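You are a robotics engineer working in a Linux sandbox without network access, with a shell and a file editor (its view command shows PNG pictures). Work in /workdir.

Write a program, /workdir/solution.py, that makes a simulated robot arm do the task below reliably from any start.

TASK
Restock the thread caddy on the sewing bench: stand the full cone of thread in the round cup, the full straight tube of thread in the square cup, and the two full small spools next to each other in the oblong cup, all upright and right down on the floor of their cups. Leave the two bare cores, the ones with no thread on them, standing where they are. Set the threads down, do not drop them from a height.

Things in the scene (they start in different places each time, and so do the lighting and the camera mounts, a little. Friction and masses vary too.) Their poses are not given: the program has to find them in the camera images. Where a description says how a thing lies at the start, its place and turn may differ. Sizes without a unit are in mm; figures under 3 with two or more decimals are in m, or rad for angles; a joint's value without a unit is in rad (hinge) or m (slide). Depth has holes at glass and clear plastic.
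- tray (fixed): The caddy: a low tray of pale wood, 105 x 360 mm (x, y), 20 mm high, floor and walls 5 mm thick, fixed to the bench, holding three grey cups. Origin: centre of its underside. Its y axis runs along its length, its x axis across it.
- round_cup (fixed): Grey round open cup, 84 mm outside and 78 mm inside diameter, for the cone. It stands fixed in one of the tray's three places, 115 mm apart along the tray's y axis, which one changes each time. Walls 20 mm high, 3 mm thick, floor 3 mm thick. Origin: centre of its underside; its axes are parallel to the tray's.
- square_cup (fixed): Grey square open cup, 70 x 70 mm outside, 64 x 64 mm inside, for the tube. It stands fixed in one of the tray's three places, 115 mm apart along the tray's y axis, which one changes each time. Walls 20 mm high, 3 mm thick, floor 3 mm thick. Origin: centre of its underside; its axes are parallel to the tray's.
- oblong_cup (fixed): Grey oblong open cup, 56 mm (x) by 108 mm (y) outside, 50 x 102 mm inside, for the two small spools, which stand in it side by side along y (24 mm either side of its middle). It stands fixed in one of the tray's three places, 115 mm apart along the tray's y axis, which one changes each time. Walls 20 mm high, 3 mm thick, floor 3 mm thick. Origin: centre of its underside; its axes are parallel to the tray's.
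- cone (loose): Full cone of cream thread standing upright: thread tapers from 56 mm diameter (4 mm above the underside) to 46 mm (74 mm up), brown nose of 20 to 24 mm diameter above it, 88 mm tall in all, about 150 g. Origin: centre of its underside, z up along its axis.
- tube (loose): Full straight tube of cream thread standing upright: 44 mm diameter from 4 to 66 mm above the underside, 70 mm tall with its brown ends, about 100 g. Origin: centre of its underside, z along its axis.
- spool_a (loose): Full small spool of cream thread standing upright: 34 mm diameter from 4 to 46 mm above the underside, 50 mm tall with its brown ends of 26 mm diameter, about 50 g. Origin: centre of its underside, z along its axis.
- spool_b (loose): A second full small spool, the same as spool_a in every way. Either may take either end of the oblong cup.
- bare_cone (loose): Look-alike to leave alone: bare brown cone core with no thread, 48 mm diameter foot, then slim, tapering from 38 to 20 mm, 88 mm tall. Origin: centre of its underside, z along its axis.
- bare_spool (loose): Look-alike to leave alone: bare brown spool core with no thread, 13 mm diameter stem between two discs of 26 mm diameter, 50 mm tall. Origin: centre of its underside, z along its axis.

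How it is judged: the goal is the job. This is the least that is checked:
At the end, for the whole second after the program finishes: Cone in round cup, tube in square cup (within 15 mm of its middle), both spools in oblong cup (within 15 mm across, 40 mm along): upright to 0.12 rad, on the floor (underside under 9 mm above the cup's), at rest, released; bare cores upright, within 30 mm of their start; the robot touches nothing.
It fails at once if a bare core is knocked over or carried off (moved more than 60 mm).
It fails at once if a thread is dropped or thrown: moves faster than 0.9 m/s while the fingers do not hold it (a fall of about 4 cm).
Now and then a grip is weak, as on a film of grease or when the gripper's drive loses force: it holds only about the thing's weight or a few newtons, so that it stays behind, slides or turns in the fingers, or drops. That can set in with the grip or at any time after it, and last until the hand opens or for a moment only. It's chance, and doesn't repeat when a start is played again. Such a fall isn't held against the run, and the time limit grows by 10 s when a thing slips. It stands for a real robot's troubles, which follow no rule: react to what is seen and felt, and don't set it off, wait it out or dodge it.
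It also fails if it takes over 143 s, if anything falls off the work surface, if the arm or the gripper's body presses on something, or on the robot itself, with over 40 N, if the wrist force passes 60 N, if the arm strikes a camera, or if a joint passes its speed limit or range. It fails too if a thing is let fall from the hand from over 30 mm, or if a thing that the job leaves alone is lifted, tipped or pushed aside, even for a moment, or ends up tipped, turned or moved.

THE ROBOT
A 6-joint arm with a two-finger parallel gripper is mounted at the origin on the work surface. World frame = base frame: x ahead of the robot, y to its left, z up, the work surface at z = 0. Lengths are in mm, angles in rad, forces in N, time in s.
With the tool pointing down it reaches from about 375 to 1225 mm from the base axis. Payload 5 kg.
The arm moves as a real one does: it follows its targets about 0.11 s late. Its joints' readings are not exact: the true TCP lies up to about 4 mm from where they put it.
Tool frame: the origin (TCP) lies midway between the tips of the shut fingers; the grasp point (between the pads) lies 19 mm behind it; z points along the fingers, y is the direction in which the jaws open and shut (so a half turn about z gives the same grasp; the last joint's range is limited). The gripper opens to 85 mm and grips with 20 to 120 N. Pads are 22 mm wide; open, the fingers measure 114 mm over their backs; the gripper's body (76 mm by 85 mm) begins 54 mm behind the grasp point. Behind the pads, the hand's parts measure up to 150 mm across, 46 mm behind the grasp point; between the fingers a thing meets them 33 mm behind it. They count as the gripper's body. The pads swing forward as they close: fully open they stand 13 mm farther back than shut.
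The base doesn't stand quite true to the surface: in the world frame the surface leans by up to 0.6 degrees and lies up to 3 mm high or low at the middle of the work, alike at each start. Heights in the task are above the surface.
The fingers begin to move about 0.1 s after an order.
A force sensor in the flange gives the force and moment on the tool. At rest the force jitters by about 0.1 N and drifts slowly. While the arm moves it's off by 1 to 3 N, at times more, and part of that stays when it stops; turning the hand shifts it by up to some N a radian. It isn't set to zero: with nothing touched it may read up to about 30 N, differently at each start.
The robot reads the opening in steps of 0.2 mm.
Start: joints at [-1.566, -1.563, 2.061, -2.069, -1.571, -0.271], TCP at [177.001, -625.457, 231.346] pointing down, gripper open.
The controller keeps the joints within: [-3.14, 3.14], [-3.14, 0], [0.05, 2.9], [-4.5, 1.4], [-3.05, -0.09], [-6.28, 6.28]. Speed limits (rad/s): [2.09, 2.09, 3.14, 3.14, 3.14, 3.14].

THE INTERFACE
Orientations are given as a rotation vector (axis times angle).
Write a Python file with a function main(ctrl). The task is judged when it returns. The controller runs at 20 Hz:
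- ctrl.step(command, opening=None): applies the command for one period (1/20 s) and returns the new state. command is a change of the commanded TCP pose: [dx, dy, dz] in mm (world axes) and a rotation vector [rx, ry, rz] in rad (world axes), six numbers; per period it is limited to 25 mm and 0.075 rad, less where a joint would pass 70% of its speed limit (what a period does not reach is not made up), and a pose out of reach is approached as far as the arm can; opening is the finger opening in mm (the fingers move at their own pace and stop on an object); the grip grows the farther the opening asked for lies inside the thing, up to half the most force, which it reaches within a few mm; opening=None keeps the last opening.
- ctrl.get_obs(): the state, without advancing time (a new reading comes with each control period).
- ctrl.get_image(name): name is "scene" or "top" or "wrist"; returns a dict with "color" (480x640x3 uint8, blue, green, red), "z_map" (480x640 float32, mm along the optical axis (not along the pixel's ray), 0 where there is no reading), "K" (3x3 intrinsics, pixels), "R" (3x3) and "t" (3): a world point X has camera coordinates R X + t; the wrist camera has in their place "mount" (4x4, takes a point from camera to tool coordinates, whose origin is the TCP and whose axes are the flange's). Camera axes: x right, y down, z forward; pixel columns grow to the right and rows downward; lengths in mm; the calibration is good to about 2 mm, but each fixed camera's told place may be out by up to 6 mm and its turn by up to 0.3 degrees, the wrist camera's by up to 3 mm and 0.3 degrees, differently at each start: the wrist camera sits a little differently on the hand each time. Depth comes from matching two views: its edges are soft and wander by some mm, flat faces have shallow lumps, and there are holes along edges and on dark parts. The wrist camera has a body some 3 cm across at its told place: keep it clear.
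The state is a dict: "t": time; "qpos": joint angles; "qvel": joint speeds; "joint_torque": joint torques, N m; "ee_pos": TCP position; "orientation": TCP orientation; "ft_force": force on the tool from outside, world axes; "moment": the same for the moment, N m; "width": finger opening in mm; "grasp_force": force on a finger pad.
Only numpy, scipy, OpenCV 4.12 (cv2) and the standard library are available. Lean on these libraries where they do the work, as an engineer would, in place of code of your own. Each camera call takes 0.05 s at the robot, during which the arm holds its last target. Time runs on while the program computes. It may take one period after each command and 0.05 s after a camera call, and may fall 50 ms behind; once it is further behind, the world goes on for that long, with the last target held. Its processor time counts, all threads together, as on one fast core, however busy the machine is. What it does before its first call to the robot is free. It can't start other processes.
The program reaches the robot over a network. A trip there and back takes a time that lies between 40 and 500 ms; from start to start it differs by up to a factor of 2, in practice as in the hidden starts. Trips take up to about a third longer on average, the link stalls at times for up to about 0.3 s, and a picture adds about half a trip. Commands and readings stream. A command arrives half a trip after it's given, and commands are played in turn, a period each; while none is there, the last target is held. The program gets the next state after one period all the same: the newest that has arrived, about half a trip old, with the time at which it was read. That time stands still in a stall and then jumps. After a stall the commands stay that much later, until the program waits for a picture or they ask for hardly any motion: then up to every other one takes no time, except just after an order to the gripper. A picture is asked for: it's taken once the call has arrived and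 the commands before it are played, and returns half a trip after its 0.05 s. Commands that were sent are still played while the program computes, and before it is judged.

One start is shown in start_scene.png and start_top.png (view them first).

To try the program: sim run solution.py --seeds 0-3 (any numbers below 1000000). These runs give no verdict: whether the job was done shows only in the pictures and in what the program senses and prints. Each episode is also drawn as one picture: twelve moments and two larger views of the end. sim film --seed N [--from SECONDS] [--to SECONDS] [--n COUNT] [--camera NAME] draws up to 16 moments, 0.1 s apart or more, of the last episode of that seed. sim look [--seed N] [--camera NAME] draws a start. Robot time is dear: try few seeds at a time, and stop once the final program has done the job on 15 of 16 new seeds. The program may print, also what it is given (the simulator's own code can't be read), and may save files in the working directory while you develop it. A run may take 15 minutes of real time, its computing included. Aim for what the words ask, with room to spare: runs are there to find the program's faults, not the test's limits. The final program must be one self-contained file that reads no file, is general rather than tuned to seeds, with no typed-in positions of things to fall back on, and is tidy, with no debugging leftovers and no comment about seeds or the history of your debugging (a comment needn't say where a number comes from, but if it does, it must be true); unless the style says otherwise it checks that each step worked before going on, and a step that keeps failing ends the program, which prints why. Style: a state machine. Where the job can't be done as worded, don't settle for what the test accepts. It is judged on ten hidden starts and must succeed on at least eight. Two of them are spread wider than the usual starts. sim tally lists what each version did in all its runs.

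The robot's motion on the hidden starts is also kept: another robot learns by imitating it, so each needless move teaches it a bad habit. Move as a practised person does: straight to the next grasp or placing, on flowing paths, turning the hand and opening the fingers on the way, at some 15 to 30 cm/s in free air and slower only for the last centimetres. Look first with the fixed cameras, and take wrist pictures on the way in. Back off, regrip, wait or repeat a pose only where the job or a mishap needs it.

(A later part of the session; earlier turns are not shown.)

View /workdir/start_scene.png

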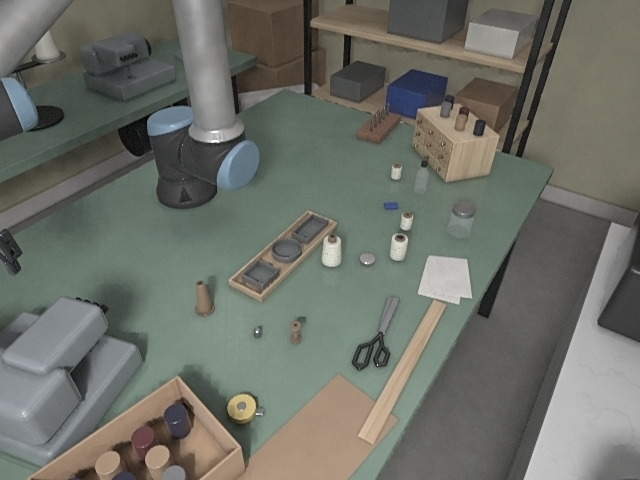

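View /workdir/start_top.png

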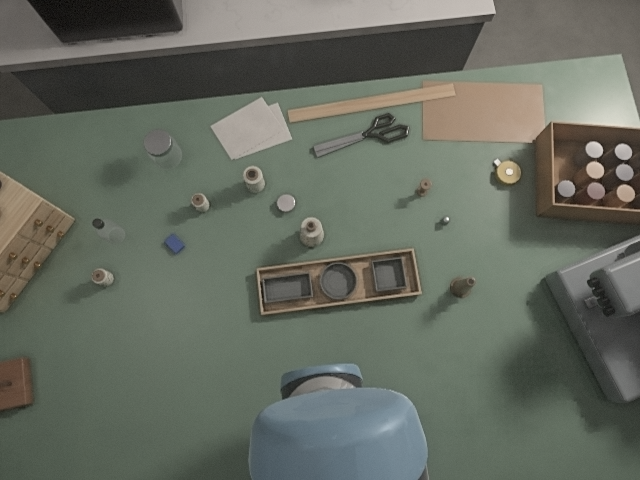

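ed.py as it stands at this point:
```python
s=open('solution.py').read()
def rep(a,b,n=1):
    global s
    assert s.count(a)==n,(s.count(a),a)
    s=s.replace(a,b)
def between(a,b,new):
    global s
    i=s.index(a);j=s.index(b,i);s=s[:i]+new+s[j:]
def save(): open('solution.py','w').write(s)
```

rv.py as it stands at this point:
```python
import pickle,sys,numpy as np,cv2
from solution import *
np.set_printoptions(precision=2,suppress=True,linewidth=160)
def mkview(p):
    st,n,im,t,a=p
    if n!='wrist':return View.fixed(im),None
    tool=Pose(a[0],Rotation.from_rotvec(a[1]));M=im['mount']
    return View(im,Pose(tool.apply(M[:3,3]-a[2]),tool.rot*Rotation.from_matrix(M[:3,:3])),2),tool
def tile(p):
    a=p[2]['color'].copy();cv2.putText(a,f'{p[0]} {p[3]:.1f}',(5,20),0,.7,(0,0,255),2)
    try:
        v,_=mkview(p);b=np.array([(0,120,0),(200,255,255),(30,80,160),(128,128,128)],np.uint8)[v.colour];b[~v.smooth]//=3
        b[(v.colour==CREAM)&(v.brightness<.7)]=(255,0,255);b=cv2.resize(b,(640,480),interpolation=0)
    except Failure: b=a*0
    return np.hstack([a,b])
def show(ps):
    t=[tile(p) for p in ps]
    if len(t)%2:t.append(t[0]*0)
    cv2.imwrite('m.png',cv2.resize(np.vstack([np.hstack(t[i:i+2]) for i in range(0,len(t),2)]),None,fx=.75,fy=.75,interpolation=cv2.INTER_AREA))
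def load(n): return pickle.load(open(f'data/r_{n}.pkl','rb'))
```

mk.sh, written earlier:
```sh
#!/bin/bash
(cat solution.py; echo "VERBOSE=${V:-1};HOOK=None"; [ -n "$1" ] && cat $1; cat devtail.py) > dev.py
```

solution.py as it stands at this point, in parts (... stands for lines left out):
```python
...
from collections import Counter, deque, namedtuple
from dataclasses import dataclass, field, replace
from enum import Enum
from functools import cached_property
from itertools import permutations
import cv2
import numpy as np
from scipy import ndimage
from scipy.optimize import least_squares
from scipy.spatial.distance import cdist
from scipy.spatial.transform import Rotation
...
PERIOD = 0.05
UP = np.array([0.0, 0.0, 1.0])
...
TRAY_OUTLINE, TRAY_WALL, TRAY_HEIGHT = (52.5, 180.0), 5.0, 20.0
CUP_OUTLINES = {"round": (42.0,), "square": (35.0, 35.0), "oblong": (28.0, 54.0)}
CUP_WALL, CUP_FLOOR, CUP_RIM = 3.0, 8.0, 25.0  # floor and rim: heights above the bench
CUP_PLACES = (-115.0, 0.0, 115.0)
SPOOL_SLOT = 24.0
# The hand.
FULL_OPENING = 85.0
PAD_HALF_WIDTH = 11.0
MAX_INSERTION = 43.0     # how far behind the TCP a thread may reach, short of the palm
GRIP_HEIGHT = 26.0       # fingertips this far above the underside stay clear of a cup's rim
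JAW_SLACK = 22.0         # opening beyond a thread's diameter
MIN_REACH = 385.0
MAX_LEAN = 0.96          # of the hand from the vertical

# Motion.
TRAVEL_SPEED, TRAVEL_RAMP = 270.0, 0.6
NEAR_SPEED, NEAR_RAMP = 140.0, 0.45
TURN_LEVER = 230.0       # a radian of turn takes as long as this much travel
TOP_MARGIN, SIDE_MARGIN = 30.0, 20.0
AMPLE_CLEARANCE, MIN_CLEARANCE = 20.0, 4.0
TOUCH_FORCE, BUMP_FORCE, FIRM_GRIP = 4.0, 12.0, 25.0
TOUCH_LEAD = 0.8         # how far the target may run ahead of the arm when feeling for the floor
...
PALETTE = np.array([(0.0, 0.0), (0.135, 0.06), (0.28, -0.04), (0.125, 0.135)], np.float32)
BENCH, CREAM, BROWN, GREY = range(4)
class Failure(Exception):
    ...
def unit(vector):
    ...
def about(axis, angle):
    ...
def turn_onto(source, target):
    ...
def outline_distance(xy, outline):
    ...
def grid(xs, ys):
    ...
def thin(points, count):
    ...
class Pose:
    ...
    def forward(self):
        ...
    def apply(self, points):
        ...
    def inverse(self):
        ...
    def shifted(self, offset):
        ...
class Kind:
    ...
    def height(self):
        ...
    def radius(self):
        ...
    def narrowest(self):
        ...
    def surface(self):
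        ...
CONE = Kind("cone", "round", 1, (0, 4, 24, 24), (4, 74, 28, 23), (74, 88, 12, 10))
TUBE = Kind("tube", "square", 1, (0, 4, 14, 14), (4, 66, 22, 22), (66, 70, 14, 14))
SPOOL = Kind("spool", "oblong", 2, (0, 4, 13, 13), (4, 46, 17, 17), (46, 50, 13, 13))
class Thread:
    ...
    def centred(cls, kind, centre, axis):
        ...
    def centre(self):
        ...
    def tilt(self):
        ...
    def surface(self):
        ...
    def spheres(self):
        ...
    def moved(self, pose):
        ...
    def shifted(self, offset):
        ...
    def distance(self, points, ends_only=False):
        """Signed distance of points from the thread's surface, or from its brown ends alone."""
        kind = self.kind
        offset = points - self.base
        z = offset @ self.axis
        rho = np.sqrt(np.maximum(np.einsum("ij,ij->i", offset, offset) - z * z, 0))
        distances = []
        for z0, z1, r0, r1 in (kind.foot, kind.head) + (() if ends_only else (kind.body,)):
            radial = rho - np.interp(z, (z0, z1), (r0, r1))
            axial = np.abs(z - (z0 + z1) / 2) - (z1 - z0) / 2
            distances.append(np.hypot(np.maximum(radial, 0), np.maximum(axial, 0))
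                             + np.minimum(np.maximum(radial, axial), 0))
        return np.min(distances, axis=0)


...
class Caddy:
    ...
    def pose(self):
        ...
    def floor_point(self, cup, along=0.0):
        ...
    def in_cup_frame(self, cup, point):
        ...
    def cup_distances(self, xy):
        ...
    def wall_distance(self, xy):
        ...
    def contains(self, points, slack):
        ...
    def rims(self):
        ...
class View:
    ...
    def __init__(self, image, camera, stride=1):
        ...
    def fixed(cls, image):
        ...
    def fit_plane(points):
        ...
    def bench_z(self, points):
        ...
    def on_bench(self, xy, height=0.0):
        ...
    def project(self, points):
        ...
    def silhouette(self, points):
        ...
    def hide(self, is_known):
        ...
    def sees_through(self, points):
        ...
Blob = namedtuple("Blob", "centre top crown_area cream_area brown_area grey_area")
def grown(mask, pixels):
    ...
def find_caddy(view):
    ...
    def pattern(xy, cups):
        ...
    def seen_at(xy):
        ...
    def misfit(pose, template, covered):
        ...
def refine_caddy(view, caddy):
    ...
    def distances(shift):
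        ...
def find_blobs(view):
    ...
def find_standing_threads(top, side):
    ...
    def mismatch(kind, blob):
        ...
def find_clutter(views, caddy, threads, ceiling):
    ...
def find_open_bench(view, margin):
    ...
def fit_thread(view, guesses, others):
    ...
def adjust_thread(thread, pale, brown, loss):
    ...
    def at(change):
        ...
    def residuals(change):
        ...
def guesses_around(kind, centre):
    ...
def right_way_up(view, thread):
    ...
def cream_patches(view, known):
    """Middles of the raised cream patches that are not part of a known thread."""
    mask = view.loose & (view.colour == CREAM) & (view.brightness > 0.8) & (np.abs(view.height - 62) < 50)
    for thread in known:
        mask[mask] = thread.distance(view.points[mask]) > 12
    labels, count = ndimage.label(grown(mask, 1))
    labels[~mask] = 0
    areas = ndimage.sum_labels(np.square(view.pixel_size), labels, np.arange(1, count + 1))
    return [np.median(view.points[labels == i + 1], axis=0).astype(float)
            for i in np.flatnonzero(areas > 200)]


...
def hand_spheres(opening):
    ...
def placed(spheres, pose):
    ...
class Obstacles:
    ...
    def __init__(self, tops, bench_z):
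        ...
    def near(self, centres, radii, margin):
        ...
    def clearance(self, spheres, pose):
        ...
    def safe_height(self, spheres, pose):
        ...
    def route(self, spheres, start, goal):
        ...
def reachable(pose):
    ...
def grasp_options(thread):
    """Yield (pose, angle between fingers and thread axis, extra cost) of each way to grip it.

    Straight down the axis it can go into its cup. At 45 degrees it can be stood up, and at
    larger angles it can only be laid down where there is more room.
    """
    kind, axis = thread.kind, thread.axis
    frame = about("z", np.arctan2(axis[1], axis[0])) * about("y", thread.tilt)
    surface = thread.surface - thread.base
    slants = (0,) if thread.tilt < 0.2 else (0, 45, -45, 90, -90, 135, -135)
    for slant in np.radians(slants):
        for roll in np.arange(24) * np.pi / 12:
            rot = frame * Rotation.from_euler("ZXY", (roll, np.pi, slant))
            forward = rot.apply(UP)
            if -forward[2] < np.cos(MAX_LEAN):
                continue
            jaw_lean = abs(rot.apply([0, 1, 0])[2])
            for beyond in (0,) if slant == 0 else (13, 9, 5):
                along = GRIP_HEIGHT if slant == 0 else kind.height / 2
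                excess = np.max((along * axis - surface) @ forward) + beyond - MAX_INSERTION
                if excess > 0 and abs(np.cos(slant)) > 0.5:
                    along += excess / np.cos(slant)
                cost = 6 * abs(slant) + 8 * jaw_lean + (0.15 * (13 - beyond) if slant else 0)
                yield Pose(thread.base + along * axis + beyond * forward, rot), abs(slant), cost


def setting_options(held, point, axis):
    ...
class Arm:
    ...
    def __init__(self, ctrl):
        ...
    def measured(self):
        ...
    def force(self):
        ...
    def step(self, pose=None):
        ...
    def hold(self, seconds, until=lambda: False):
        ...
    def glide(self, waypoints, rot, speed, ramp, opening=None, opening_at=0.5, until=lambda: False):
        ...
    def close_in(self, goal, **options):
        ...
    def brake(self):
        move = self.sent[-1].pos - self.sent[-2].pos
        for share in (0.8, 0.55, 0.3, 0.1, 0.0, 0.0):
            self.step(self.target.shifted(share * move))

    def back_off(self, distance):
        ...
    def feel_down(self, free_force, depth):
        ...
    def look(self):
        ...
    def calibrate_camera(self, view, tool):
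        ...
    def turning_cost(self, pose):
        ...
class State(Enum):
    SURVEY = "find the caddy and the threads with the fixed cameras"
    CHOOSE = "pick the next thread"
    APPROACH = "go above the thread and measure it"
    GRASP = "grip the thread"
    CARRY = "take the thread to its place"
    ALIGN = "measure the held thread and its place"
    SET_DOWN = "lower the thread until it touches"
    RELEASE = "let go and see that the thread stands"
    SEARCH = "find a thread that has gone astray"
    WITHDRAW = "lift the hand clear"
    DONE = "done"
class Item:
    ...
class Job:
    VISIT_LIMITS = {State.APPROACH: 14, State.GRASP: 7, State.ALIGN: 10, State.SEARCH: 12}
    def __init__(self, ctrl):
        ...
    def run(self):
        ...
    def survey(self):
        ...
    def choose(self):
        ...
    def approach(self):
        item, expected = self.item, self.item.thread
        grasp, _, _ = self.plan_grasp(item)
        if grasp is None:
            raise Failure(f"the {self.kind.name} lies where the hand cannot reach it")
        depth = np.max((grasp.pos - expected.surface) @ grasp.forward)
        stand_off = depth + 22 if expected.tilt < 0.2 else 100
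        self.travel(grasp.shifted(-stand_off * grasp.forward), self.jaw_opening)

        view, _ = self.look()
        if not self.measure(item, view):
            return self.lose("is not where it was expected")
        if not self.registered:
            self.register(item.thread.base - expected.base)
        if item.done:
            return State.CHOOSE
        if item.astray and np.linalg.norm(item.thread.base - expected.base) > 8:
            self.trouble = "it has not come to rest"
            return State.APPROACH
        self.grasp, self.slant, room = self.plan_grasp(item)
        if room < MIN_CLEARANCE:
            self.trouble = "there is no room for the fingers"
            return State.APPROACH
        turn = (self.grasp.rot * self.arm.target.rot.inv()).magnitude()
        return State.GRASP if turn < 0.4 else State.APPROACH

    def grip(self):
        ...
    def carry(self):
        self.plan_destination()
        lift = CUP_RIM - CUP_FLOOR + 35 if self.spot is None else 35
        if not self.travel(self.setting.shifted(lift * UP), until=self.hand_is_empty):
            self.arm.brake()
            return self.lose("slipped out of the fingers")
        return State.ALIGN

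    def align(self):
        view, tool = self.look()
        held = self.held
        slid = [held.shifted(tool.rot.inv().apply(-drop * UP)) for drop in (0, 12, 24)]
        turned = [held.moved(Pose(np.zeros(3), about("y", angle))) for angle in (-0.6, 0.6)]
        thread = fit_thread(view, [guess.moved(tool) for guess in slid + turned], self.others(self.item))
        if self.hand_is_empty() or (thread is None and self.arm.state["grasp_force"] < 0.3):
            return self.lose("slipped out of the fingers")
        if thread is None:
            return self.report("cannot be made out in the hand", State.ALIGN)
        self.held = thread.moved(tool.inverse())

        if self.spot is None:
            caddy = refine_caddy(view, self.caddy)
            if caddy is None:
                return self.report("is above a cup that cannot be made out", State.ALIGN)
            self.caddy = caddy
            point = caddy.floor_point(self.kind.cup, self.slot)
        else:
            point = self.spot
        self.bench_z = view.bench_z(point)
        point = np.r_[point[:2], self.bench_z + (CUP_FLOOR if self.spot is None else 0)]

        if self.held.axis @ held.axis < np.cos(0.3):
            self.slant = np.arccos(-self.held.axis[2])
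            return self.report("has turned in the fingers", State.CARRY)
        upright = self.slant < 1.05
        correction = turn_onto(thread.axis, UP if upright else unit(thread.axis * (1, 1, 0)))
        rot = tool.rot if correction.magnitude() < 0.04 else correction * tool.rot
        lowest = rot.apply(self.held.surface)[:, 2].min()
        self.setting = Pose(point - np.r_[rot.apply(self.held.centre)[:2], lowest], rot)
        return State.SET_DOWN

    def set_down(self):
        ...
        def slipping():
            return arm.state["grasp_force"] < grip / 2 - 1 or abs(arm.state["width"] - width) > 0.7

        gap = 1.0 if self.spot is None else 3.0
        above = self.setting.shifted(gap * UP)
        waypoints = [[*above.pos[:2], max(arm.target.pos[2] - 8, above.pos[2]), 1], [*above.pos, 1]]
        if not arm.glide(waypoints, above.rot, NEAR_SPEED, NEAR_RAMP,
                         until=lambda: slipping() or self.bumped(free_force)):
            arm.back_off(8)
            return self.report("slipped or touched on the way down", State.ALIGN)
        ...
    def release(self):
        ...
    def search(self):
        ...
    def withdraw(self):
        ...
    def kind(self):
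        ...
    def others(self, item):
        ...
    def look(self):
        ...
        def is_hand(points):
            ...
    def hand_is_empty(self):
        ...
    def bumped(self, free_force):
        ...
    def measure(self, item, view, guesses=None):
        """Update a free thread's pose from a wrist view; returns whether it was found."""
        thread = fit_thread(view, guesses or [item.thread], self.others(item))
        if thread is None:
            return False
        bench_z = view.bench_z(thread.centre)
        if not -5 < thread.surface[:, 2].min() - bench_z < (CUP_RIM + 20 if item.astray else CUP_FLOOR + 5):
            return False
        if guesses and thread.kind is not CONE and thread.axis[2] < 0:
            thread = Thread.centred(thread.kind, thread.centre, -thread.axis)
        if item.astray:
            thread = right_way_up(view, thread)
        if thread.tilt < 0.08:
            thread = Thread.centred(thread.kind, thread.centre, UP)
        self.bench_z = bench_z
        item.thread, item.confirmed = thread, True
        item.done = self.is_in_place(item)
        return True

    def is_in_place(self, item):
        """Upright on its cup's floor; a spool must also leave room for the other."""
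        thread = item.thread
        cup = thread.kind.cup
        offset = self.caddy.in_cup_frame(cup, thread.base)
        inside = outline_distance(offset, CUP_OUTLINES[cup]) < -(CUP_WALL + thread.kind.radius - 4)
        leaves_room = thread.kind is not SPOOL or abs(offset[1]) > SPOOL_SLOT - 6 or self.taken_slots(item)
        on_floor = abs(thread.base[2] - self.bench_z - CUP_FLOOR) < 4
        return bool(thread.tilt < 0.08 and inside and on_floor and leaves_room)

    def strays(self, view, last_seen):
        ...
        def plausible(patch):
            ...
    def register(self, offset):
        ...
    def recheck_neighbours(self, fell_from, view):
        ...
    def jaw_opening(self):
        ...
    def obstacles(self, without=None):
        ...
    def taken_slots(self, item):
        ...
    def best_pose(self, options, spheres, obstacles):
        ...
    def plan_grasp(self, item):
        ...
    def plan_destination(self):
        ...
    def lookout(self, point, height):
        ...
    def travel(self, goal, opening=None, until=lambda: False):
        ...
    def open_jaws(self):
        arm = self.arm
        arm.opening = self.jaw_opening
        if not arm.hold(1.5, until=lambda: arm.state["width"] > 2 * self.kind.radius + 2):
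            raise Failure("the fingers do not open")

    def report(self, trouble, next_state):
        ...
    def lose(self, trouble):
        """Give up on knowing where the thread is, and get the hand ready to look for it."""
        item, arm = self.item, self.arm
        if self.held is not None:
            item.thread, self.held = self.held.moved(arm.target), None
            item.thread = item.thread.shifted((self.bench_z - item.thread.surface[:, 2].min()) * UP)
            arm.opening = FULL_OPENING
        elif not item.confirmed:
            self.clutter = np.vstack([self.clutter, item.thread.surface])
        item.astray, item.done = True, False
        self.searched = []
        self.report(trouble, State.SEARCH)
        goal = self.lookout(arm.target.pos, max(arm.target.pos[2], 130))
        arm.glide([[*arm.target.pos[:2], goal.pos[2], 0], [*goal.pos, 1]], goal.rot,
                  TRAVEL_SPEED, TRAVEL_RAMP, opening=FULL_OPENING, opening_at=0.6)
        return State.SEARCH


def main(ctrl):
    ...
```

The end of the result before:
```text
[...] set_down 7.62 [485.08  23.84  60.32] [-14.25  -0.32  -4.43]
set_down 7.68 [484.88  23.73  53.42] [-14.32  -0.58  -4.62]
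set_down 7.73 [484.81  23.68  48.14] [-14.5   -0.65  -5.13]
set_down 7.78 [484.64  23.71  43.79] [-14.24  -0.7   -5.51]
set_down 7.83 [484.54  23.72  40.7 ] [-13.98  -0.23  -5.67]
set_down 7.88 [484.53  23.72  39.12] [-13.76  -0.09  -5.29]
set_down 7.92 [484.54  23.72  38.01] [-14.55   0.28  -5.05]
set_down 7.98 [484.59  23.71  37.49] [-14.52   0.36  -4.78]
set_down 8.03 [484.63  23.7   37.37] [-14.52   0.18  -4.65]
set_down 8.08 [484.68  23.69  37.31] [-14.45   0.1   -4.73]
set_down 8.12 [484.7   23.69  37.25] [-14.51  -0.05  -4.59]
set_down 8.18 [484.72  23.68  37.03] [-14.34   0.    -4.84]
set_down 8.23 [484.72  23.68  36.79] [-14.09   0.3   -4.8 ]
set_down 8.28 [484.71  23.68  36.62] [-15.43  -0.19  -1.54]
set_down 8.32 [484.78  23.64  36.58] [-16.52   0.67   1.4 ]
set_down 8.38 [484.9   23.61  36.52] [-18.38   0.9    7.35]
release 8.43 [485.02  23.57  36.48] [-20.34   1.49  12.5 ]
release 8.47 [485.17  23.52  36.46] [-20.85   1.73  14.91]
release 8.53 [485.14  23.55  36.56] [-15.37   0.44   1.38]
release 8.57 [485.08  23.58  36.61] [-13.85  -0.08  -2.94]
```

```bash
cd /workdir; python3 - <<'E'
from ed import *
between('''        distances = []
        for z0''','''        return np.min(distances, axis=0)''','''        middle = kind.height / 2    # the ends run on into the body, so that no face lies inside it
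        parts = [(kind.foot, 0, middle), (kind.head, middle, kind.height), (kind.body, *kind.body[:2])]
        distances = []
        for (z0, z1, r0, r1), low, high in parts[:2 if ends_only else 3]:
            radial = rho - np.interp(z, (z0, z1), (r0, r1))
            axial = np.maximum(low - z, z - high)
            distances.append(np.hypot(np.maximum(radial, 0), np.maximum(axial, 0))
                             + np.minimum(np.maximum(radial, axial), 0))
''')
rep('''MAX_LEAN = 0.96          # of the hand from the vertical
''','''MAX_LEAN = 0.96          # of the hand from the vertical
STANDING_TILT = 0.2      # a free thread tilted by less than this falls back upright
''')
rep("if thread.tilt < 0.2 else","if thread.tilt < STANDING_TILT else")
rep("expected.tilt < 0.2","expected.tilt < STANDING_TILT")
rep("        if thread.tilt < 0.08:","        if thread.tilt < STANDING_TILT:")
rep("bool(thread.tilt < 0.08 and","bool(thread.tilt < STANDING_TILT and")
rep("correction.magnitude() < 0.04","correction.magnitude() < 0.06")
rep('''            arm.back_off(8)
''','''            if arm.hold(0.35, until=lambda: self.bumped(free_force)):
                arm.back_off(15)
''')
rep('''            arm.opening = FULL_OPENING
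        elif''','''            arm.opening = self.jaw_opening
        elif''')
import ed;ed.save()
E
OMP_NUM_THREADS=1 python3 reg.py 67312 | head -5
cat > inj.py <<'E'
def _mk(plan):
    S={'n':0,'i':0,'last':''}
    def hook(rec,op):
        if rec.name=='carry':
            if S['last']!='carry': S['n']+=1;S['i']=0
            S['i']+=1
            if S['n'] in plan and plan[S['n']]<=S['i']<plan[S['n']]+3: op=op+22
        S['last']=rec.name
        return op
    return hook
E
(cat inj.py; echo "HOOK=_mk({1:14,4:14})") > i1.py; ./mk.sh i1.py;  sim run dev.py --seeds 3 | cut -c1-200
```

```text
67312
   approach spool 0.01 share 1.00 hollow 0.00 [ 8.55 -1.72 -3.46] [-0.01  0.01  1.  ] bore-up True
   align spool 0.01 share 1.00 hollow 0.00 [ 0.38  0.11 -3.78] [-0.01 -0.    1.  ] bore-up True
   release spool 0.03 share 1.00 hollow 0.00 [ 0.01 -0.16 -3.66] [ 0. -0.  1.] bore-up True
   approach cone 0.02 share 1.00 hollow 0.00 [ 5.19  1.64 -0.37] [-0.01  0.    1.  ] bore-up True
seed 3: ran (60.73 s, 0.65 s of it while the program computed)
  peaks (forces smoothed over 0.04 s; joint_speed as a share of its limit): {'wrist_N': 14.72, 'joint_speed': 0.57}
  printed:
      0.0 survey         Caddy(origin=array([563.74,  -2.5 ,   0.  ]), yaw=np.float64(0.036381609867121814), places={'oblong': -115.0, 'square': 0.0, 'round': 115.0}) [('cone', array([ 568., -315.])),
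      0.7 approach spool base [ 352.05 -368.15   -1.32] ax [0. 0. 1.] bench -1.6 slant 0.00 room 20 dF 3
      2.8 grip     spool w 31.7 f 59 dF 18
    5.4 s: the spool slipped out of the fingers
      3.9 carry    spool  dF 10
      6.0 search   spool in cup [-146.39 -141.46   10.61] ax [0.16 0.99 0.01] done False dF 0
      6.2 approach spool base [ 427.74 -265.29   16.56] ax [ 0.16  0.99 -0.  ] bench -0.2 slant 0.79 room 10 dF 3
      8.1 grip     spool w 32.0 f 55 dF 15
      9.6 carry    spool  dF 6
     11.7 align    spool held [ 7.87 -0.47 21.64] [-0.72  0.01 -0.7 ] corr [ -3.78 -13.02 -36.23] dF 0
     11.9 set_down spool touch dz -0.05 dF 12
     13.8 release  spool in cup [-139.96 -121.37   -7.02] ax [0. 0. 1.] done False dF 15
     14.2 approach spool base [ 432.38 -244.54   -0.14] ax [0. 0. 1.] bench -0.4 slant 0.00 room 20 dF 2
     15.9 grip     spool w 32.0 f 55 dF 34
     17.0 carry    spool  dF 10
     18.4 align    spool held [-0.95 -0.77 25.91] [ 0.01  0.02 -1.  ] corr [  0.24  -0.34 -49.17] dF 0
     18.6 set_down spool touch dz 0.25 dF 8
     19.8 release  spool in cup [  0.26 -24.16   0.9 ] ax [0. 0. 1.] done True dF 13
     20.3 approach cone  base [ 573.42 -315.52    0.36] ax [0. 0. 1.] bench -0.1 slant 0.00 room 20 dF 2
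     21.9 grip     cone  w 47.1 f 48 dF 52
    24.6 s: the cone slipped out of the fingers
     23.1 carry    cone   dF 13
     25.1 search   cone  in cup [  -0.78 -206.39   -8.78] ax [ 0. -0.  1.] done False dF 2
     26.8 search   cone  in cup [  -0.78 -206.39   -8.78] ax [ 0. -0.  1.] done False dF 3
     29.0 search   cone  in cup [  21.56 -374.69   19.49] ax [ 0.48 -0.88 -0.07] done False dF 0
     29.2 approach cone  base [ 594.86 -262.9    28.13] ax [ 0.48 -0.87 -0.07] bench 0.0 slant 0.79 room 18 dF 2
     31.3 grip     cone  w 48.2 f 33 dF 22
     32.8 carry    cone   dF 10
     35.0 align    cone  held [-35.57  -0.31  26.99] [ 0.71  0.   -0.71] corr [ -0.33   0.22 -33.9 ] dF 0
     35.2 set_down cone  touch dz -0.02 dF 8
     36.9 release  cone  in cup [  78.62 -419.82   -8.26] ax [0. 0. 1.] done False dF 9
     37.4 approach cone  base [ 653.81 -304.9     0.72] ax [0. 0. 1.] bench 0.3 slant 0.00 room 20 dF 3
     39.1 grip     cone  w 46.4 f 61 dF 15
     40.4 carry    cone   dF 10
     42.8 align    cone  held [ 0.18 -0.39 45.49] [-0.    0.01 -1.  ] corr [  1.97   1.78 -48.92] dF 0
     43.1 set_down cone  touch dz 0.10 dF 12
     44.3 release  cone  in cup [ 0.26 -0.04  0.67] ax [0. 0. 1.] done True dF 16
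     44.8 approach tube  base [687.48 122.1    4.09] ax [0. 0. 1.] bench 3.7 slant 0.00 room 20 dF 2
     46.3 grip     tube  w 43.1 f 36 dF 30
     47.4 carry    tube   dF 7
     48.8 align    tube  held [-0.33 -0.04 27.13] [ 0.  0. -1.] corr [ -0.77  -1.2  -52.56] dF 0
     49.1 set_down tube  touch dz 0.44 dF 12
     50.3 release  tube  in cup [0.39 0.   0.61] ax [0. 0. 1.] done True dF 13
     50.7 approach spool base [530.82 345.53   4.82] ax [0. 0. 1.] bench 4.6 slant 0.00 room 20 dF 3
     53.1 grip     spool w 32.0 f 53 dF 29
     54.2 carry    spool  dF 9
     56.6 align    spool held [-0.33 -1.05 26.02] [ 0.01  0.02 -1.  ] corr [ -0.82  -0.36 -52.39] dF 0
     56.8 set_down spool touch dz 0.19 dF 11
     58.1 release  spool in cup [-0.07 23.65  0.64] ax [0. 0. 1.] done True dF 14
     58.6 withdraw spool  dF 2
    The caddy is restocked.
    /workdir/data/r_72544.pkl
seed 3 drawn, picture: /workdir/pics/film_19_3.png
1 run
```

View /workdir/pics/film_19_3.png

```bash
cd /workdir; cp data/r_72544.pkl data/r_i3.pkl; python3 - <<'E'
from rv import *
a=[p for p in load('i3')[1] if p[1]=='wrist']
show([p for p in a if 6<p[3]<14.5 or 25<p[3]<37.6])
E
```

View /workdir/m.png

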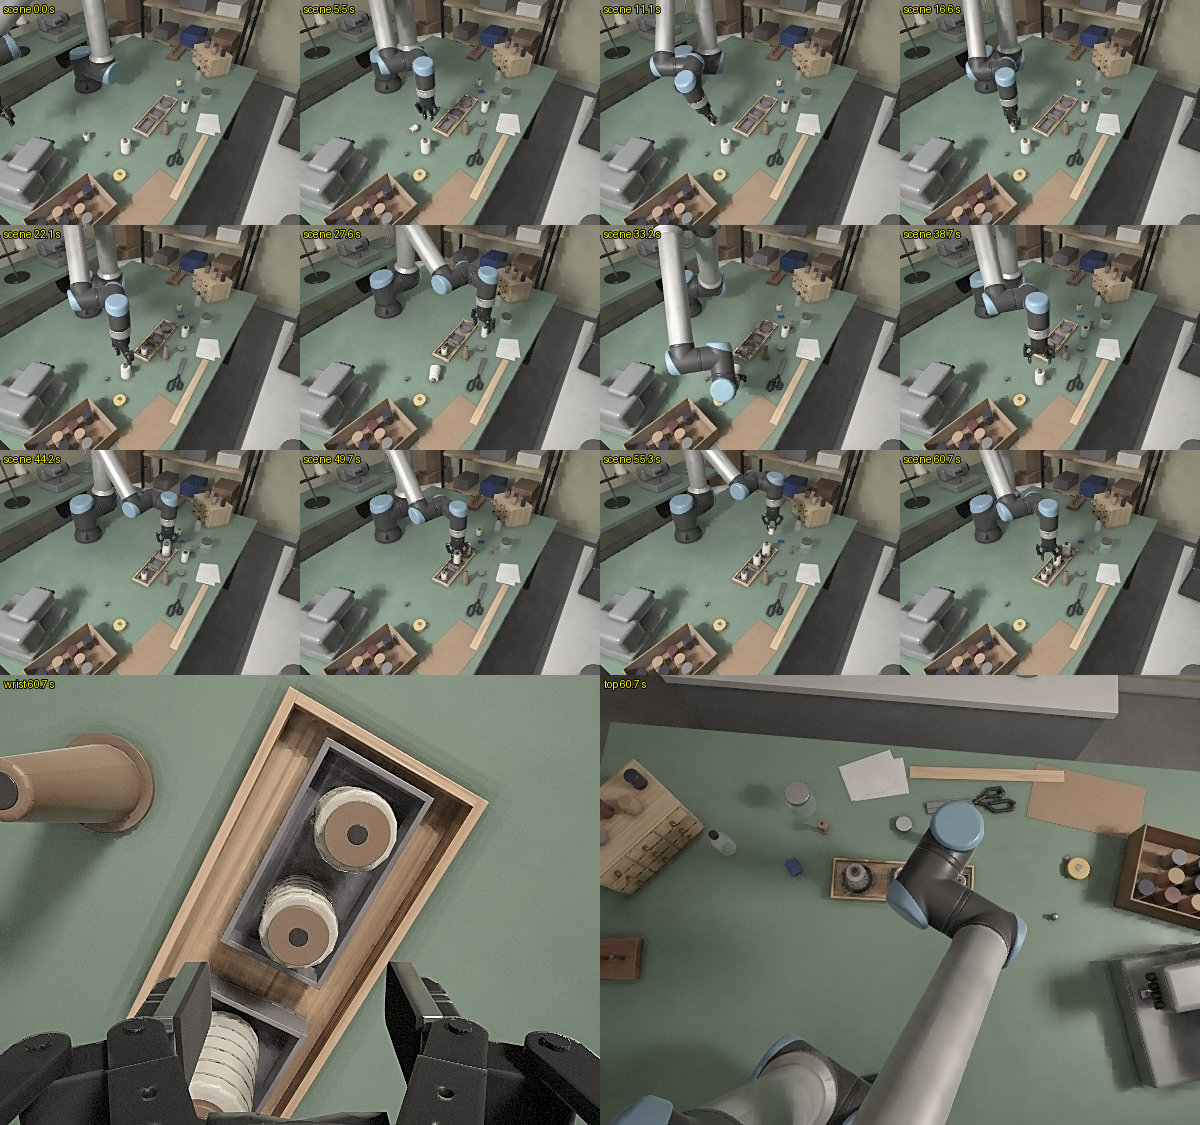

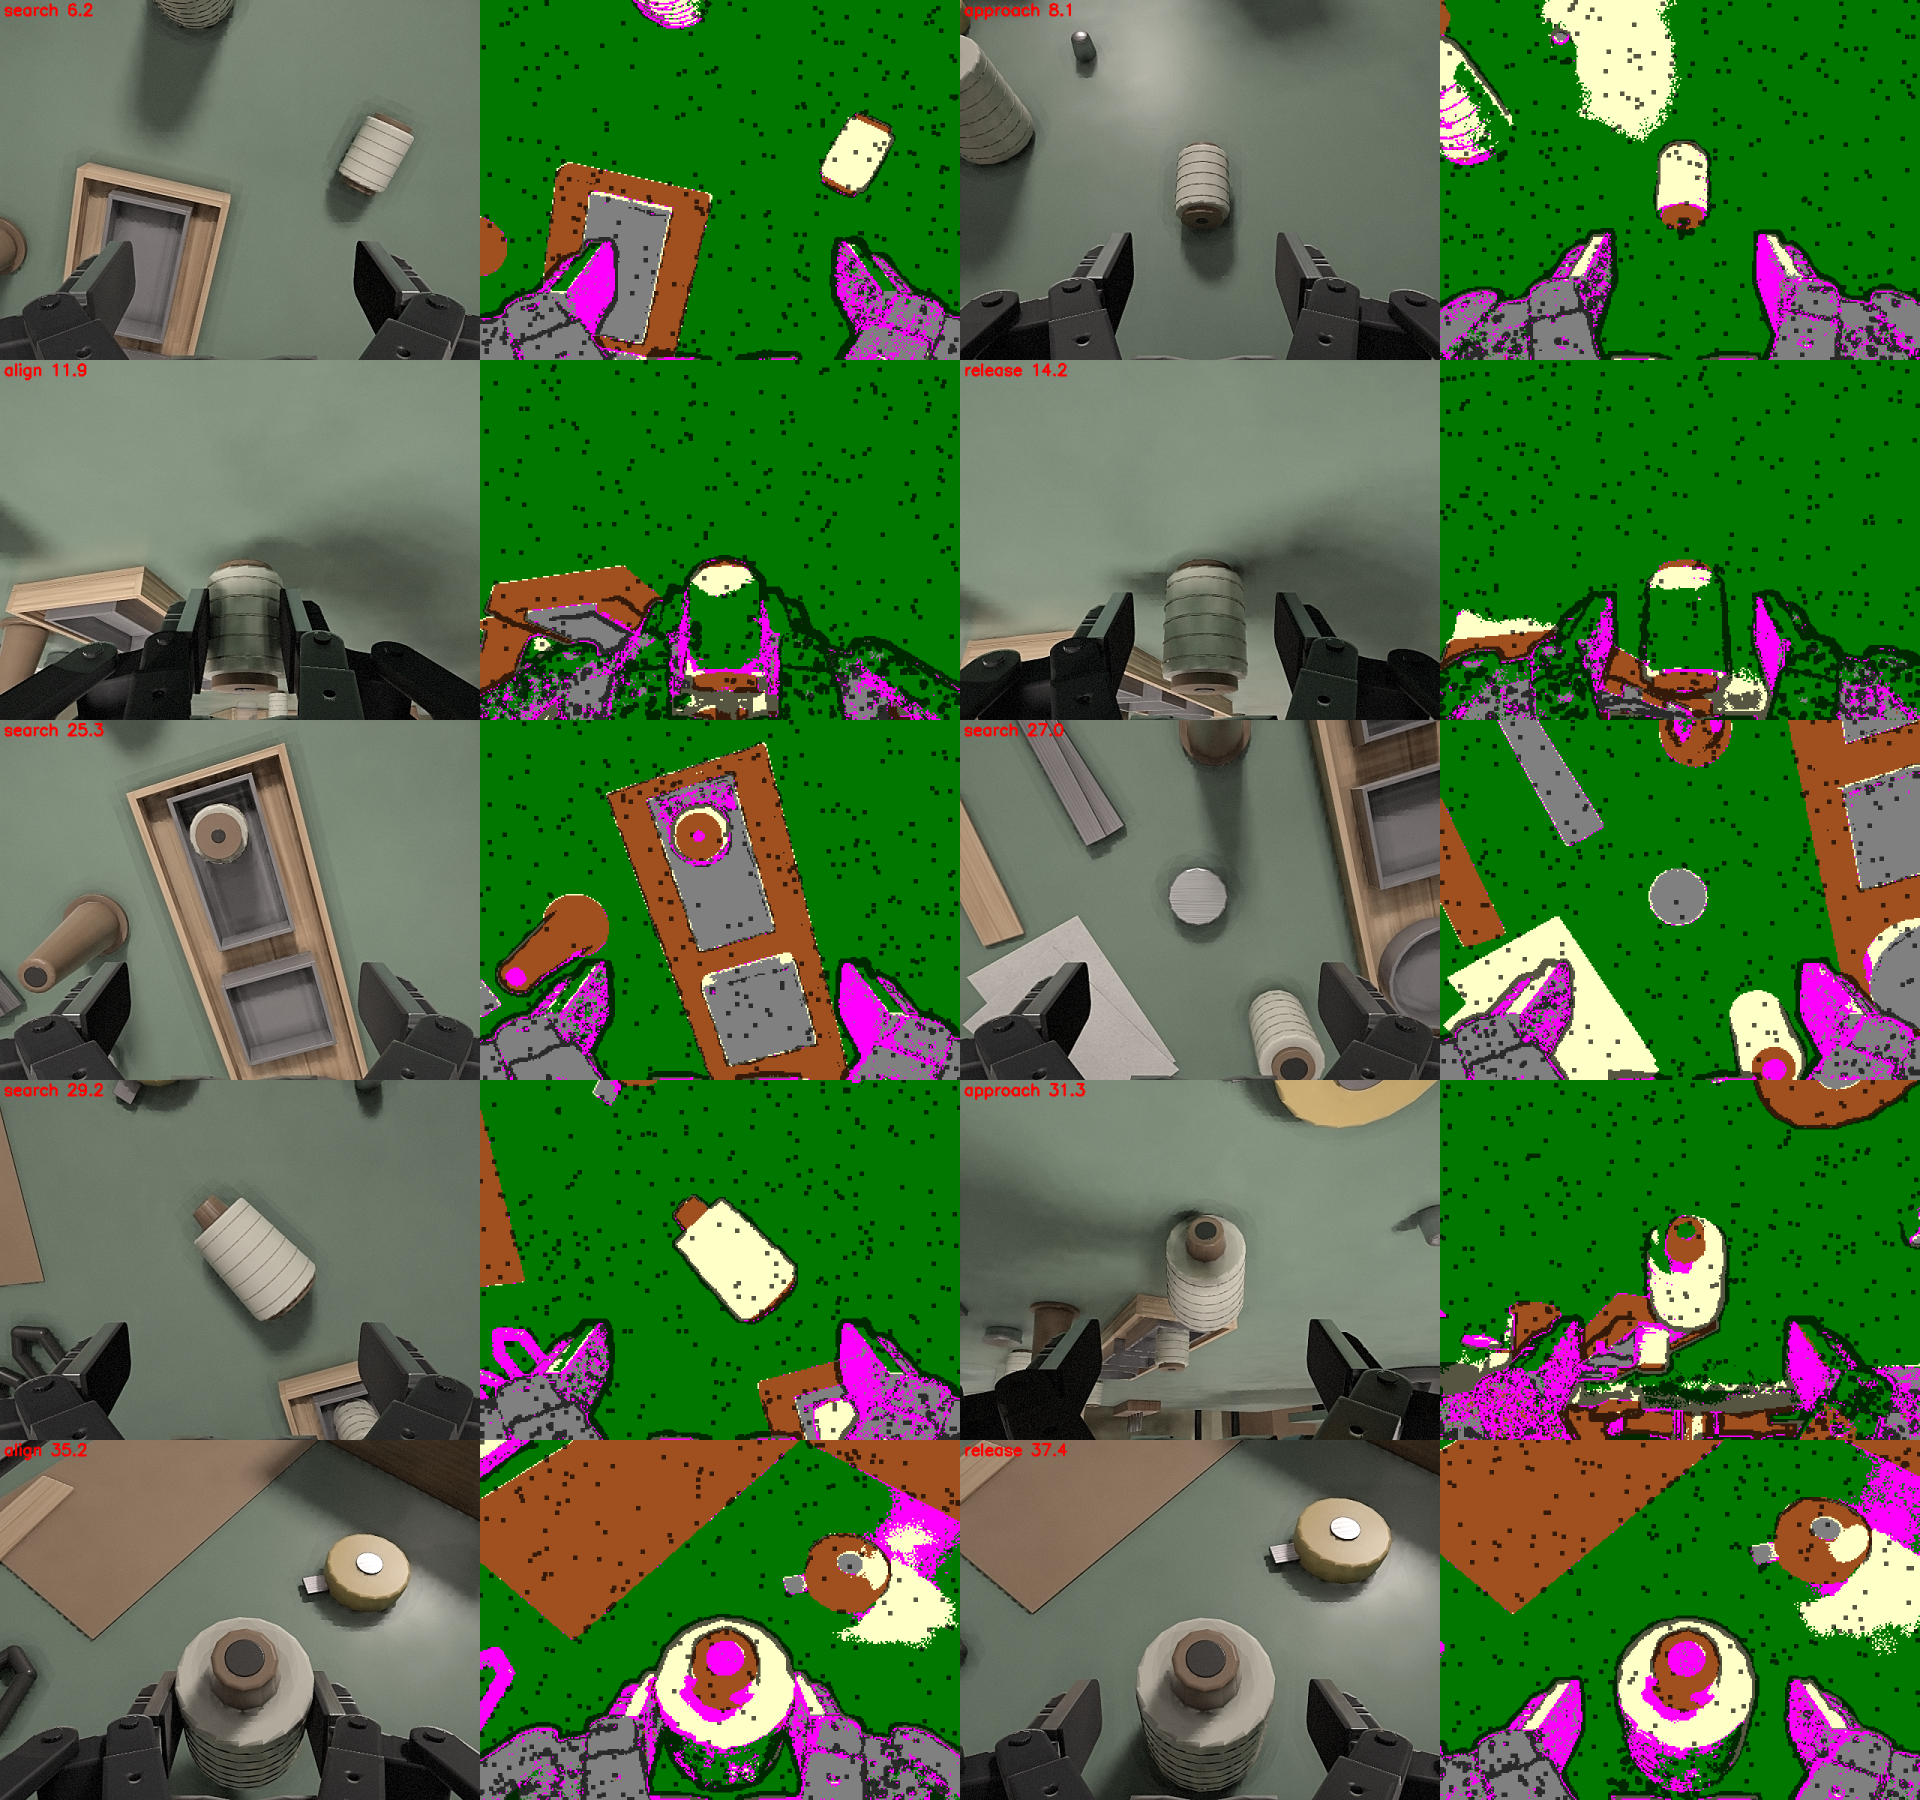

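```bash
cd /workdir; python3 - <<'E'
from ed import *
rep("(np.abs(view.height - 62) < 50)","(np.abs(view.height - 66) < 42)")
rep("areas > 200","areas > 150")
rep('''            self.arm.brake()
            return self.lose(''','''            return self.lose(''')
rep('''self.held.moved(arm.target), None
            item.thread = item''','''self.held.moved(arm.measured), None
            item.thread = item''')
rep('''            arm.opening = self.jaw_opening
        elif''','''            arm.opening = self.jaw_opening
            arm.brake()
        elif''')
rep("(0.8, 0.55, 0.3, 0.1, 0.0, 0.0)","(0.8, 0.55, 0.3, 0.1)")
import ed;ed.save()
E
cat > inj.py <<'E'
def _mk(plan):
    # plan: kind name -> distance from the destination at which to drop it (once per item)
    S={'seen':set(),'k':0}
    def hook(rec,op):
        j=rec.job
        if rec.name=='carry' and j.spot is None and id(j.item) not in S['seen'] and j.kind.name in plan:
            if np.linalg.norm((j.arm.target.pos-j.setting.pos)[:2])<plan[j.kind.name] and j.arm.target.pos[2]>60:
                S['seen'].add(id(j.item));S['k']=3
        if S['k']>0: S['k']-=1;op=op+22
        return op
    return hook
E
(cat inj.py; echo "HOOK=_mk({'tube':70,'spool':60,'cone':80})") > i1.py; ./mk.sh i1.py;  sim run dev.py --seeds 8-10 | cut -c1-160 | grep -v -e survey -e ' carry '
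```

```text
seed 8: ran (13.01 s, 0.57 s of it while the program computed)
  peaks (forces smoothed over 0.04 s; joint_speed as a share of its limit): {'wrist_N': 15.43, 'joint_speed': 0.42}
  printed:
      0.6 approach cone  base [ 545.35 -216.71   -0.26] ax [0. 0. 1.] bench -0.9 slant 0.00 room 20 dF 3
      3.8 grip     cone  w 47.1 f 55 dF 51
    6.8 s: the cone slipped out of the fingers
      7.5 search   cone  in cup [-79.78  26.89  47.07] ax [ 0.76  0.61 -0.22] done False dF 0
      7.7 approach cone  base [360.18  41.95  55.43] ax [ 0.67  0.69 -0.28] bench 0.9 slant 1.57 room 20 dF 5
      9.8 grip     cone  w 48.8 f 59 dF 14
    Stopped: there is no room to set the cone down
    /workdir/data/r_36769.pkl
seed 9: ran (33.62 s, 2.92 s of it while the program computed)
  peaks (forces smoothed over 0.04 s; joint_speed as a share of its limit): {'wrist_N': 17.12, 'joint_speed': 0.37}
  printed:
      0.7 approach cone  base [ 391.45 -299.33   -1.64] ax [0. 0. 1.] bench -2.3 slant 0.00 room 20 dF 2
      3.2 grip     cone  w 46.6 f 59 dF 15
    6.1 s: the cone slipped out of the fingers
      6.7 search   cone  in cup [-35.76 -48.77  17.77] ax [0. 0. 1.] done False dF 0
      7.0 approach cone  base [ 487.22 -176.14   22.66] ax [0. 0. 1.] bench -0.9 slant 0.00 room 20 dF 2
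      8.3 grip     cone  w 47.3 f 59 dF 8
     10.5 align    cone  held [-4.69 -4.66 44.89] [ 0.1   0.08 -0.99] corr [ -1.19  -0.56 -49.59] dF 0
     10.8 set_down cone  touch dz 1.06 dF 6
     12.0 release  cone  in cup [-0.13  0.5   0.96] ax [0. 0. 1.] done True dF 6
     12.5 approach spool base [648.74 -14.27   1.44] ax [0. 0. 1.] bench 1.0 slant 0.00 room 20 dF 3
     14.2 grip     spool w 31.7 f 60 dF 2
    16.9 s: the spool slipped out of the fingers
     17.6 search   spool in cup [  7.29 -20.23  18.38] ax [-0.44  0.9   0.01] done False dF 0
     17.9 approach spool base [504.53  86.59  26.83] ax [-0.45  0.89  0.  ] bench 1.9 slant 1.57 room 1 dF 3
     19.8 approach spool base [503.38  86.12  25.99] ax [-0.47  0.88 -0.01] bench 1.1 slant 1.57 room 1 dF 3
     21.6 approach spool base [503.53  85.9   26.24] ax [-0.47  0.88  0.  ] bench 1.4 slant 1.57 room 1 dF 1
     22.5 approach spool base [503.45  85.96  26.23] ax [-0.46  0.89  0.  ] bench 1.5 slant 1.57 room 1 dF 1
     23.5 approach spool base [503.37  86.07  26.27] ax [-0.46  0.89  0.  ] bench 1.5 slant 1.57 room 1 dF 1
     24.4 approach spool base [502.97  86.15  26.25] ax [-0.45  0.89 -0.01] bench 1.5 slant 1.57 room 1 dF 0
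     25.4 approach spool base [503.47  86.13  26.36] ax [-0.46  0.89  0.  ] bench 1.5 slant 1.57 room 2 dF 0
     26.3 approach spool base [503.31  85.8   26.27] ax [-0.45  0.89 -0.  ] bench 1.5 slant 1.57 room 1 dF 1
     27.3 approach spool base [503.44  85.82  26.3 ] ax [-0.46  0.89 -0.  ] bench 1.5 slant 1.57 room 1 dF 1
     28.3 approach spool base [503.3   85.81  26.24] ax [-0.46  0.89 -0.  ] bench 1.5 slant 1.57 room 1 dF 1
     29.3 approach spool base [503.47  86.13  26.38] ax [-0.46  0.89 -0.01] bench 1.5 slant 1.57 room 1 dF 0
     30.3 approach spool base [503.12  85.96  26.25] ax [-0.45  0.89 -0.  ] bench 1.5 slant 1.57 room 1 dF 1
     31.2 approach spool base [503.38  85.96  26.28] ax [-0.46  0.89  0.  ] bench 1.5 slant 1.57 room 2 dF 1
    Stopped: cannot go above the thread and measure it (spool); last trouble: there is no room for the fingers
    /workdir/data/r_33623.pkl
seed 10: stopped at 90.01 s: the program stopped with an error, or used up its computing time (90.01 s, 1.33 s of it while the program computed)
  peaks (forces smoothed over 0.04 s; joint_speed as a share of its limit): {'wrist_N': 14.51, 'joint_speed': 0.65}
  printed:
    Traceback (most recent call last):
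      File "/workdir/dev.py", line 1296, in main
        _pk.dump((rec.log,rec.pics),open(fn,'wb'));print(fn)
        ~~~~~~~~^^^^^^^^^^^^^^^^^^^^^^^^^^^^^^^^^^
    OSError: [Errno 27] File too large
      0.6 approach spool base [ 522.08 -248.98   -2.05] ax [0. 0. 1.] bench -2.1 slant 0.00 room 20 dF 2
      3.5 grip     spool w 32.0 f 60 dF 5
    5.3 s: the spool slipped out of the fingers
      6.0 search   spool in cup [ 118.56 -120.59   -6.74] ax [0. 0. 1.] done False dF 0
      6.2 approach spool base [ 516.16 -249.21   -1.97] ax [0. 0. 1.] bench -2.1 slant 0.00 room 20 dF 2
      7.3 grip     spool w 32.0 f 60 dF 5
    9.8 s: the spool slipped out of the fingers
     10.5 search   spool in cup [ 19.64 -13.5   13.56] ax [-0.75  0.49  0.45] done False dF 0
     10.7 approach spool base [ 434.19 -129.09   19.56] ax [-0.76  0.49  0.44] bench -1.0 slant 0.79 room 8 dF 3
     13.0 grip     spool w 32.2 f 59 dF 4
     16.4 align    spool held [16.92 -0.34  9.65] [-0.7   0.01 -0.72] corr [  0.91  -0.13 -34.2 ] dF 0
     16.6 set_down spool touch dz -0.13 dF 10
     18.3 release  spool in cup [117.09  -2.25  -6.47] ax [0. 0. 1.] done False dF 14
     18.8 approach spool base [ 532.98 -131.91   -1.19] ax [0. 0. 1.] bench -1.2 slant 0.00 room 20 dF 2
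     20.5 grip     spool w 32.0 f 59 dF 9
     22.8 align    spool held [-0.57 -0.65 26.23] [ 0.01  0.01 -1.  ] corr [  1.35  -1.57 -51.11] dF 0
     23.0 set_down spool touch dz -0.26 dF 12
     24.4 release  spool in cup [  0.33 -23.96  -0.14] ax [0. 0. 1.] done True dF 17
     24.8 approach cone  base [598.78  23.58   0.52] ax [0. 0. 1.] bench 0.4 slant 0.00 room 20 dF 3
     26.7 grip     cone  w 46.8 f 61 dF 13
    29.4 s: the cone slipped out of the fingers
     30.0 search   cone  in cup [ 8.84  2.53 -6.22] ax [-0.  0.  1.] done False dF 3
     31.6 search   cone  in cup [111.78  12.43  21.41] ax [ 0.99 -0.08 -0.07] done False dF 0
     31.8 approach cone  base [545.6   -4.6   27.73] ax [ 1.   -0.06 -0.07] bench -0.0 slant 0.79 room 18 dF 4
     33.6 grip     cone  w 47.5 f 61 dF 10
     37.3 align    cone  held [-36.05  -0.77  26.55] [ 0.71  0.01 -0.71] corr [  0.34  -0.26 -34.31] dF 0
     37.5 set_down cone  touch dz -0.32 dF 7
     39.2 release  cone  in cup [197.92 -29.42  -7.1 ] ax [0. 0. 1.] done False dF 8
     39.7 approach cone  base [624.15 -57.67   0.02] ax [0. 0. 1.] bench -0.1 slant 0.00 room 20 dF 2
     41.4 grip     cone  w 46.6 f 61 dF 12
     44.1 align    cone  held [ 0.39 -0.59 45.51] [-0.01  0.01 -1.  ] corr [  0.39   0.37 -50.2 ] dF 0
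     44.3 set_down cone  touch dz -0.28 dF 10
     45.7 release  cone  in cup [ 0.06  0.03 -0.23] ax [0. 0. 1.] done True dF 13
     46.2 approach tube  base [697.24  93.05   1.58] ax [0. 0. 1.] bench 1.4 slant 0.00 room 20 dF 2
     48.2 grip     tube  w 42.6 f 61 dF 4
    51.1 s: the tube slipped out of the fingers
     51.8 search   tube  in cup [ 5.69  0.4  -6.56] ax [-0.  0.  1.] done False dF 3
     53.3 search   tube  in cup [106.24   5.51  14.07] ax [ 0.99 -0.16  0.02] done False dF 0
     53.5 approach tube  base [555.95 104.68  22.31] ax [ 0.99 -0.16  0.01] bench 1.4 slant 0.79 room 16 dF 2
     55.3 grip     tube  w 42.0 f 60 dF 7
     58.8 align    tube  held [-25.46   0.19  20.01] [ 0.71 -0.   -0.7 ] corr [  0.01   0.08 -34.38] dF 0
     59.0 set_down tube  touch dz -0.09 dF 7
     60.7 release  tube  in cup [144.04  14.69  -6.91] ax [0. 0. 1.] done False dF 9
     61.2 approach tube  base [594.43 108.63   1.02] ax [0. 0. 1.] bench 1.0 slant 0.00 room 20 dF 3
     62.9 grip     tube  w 42.6 f 61 dF 3
     65.4 align    tube  held [ 0.09 -0.59 27.06] [-0.    0.01 -1.  ] corr [  0.01   0.43 -51.28] dF 0
     65.6 set_down tube  touch dz -0.14 dF 13
     67.0 release  tube  in cup [ 0.3   0.11 -0.17] ax [0. 0. 1.] done True dF 15
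     67.3 approach spool base [ 658.17 -281.48   -1.55] ax [0. 0. 1.] bench -1.5 slant 0.00 room 20 dF 2
     70.0 grip     spool w 32.0 f 60 dF 4
    73.5 s: the spool slipped out of the fingers
     74.2 search   spool in cup [ 72.38 -26.67   8.32] ax [1.   0.01 0.  ] done False dF 0
     74.4 approach spool base [ 486.12 -155.41   15.64] ax [1.   0.02 0.  ] bench -0.9 slant 0.79 room 9 dF 3
     77.0 grip     spool w 32.0 f 59 dF 7
     80.7 align    spool held [17.82 -0.34 12.95] [-0.71  0.01 -0.71] corr [ -0.07   0.01 -35.37] dF 0
     80.9 set_down spool touch dz -0.11 dF 11
     82.7 release  spool in cup [117.88 -26.56 -10.41] ax [0. 0. 1.] done False dF 16
     83.1 approach spool base [ 531.44 -156.66   -1.32] ax [0. 0. 1.] bench -1.4 slant 0.00 room 20 dF 3
     84.8 grip     spool w 32.0 f 59 dF 5
     87.3 align    spool held [-0.87 -0.41 26.07] [ 0.02  0.01 -1.  ] corr [ -1.45  -0.86 -53.68] dF 0
     87.5 set_down spool touch dz -0.14 dF 11
     88.8 release  spool in cup [ 0.15 23.87  0.62] ax [0. 0. 1.] done True dF 15
     89.2 withdraw spool  dF 2
    The caddy is restocked.
seed 8 drawn, picture: /workdir/pics/film_22_8.png
seed 9 drawn, picture: /workdir/pics/film_22_9.png
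seed 10 drawn, picture: /workdir/pics/film_22_10.png
3 run
```

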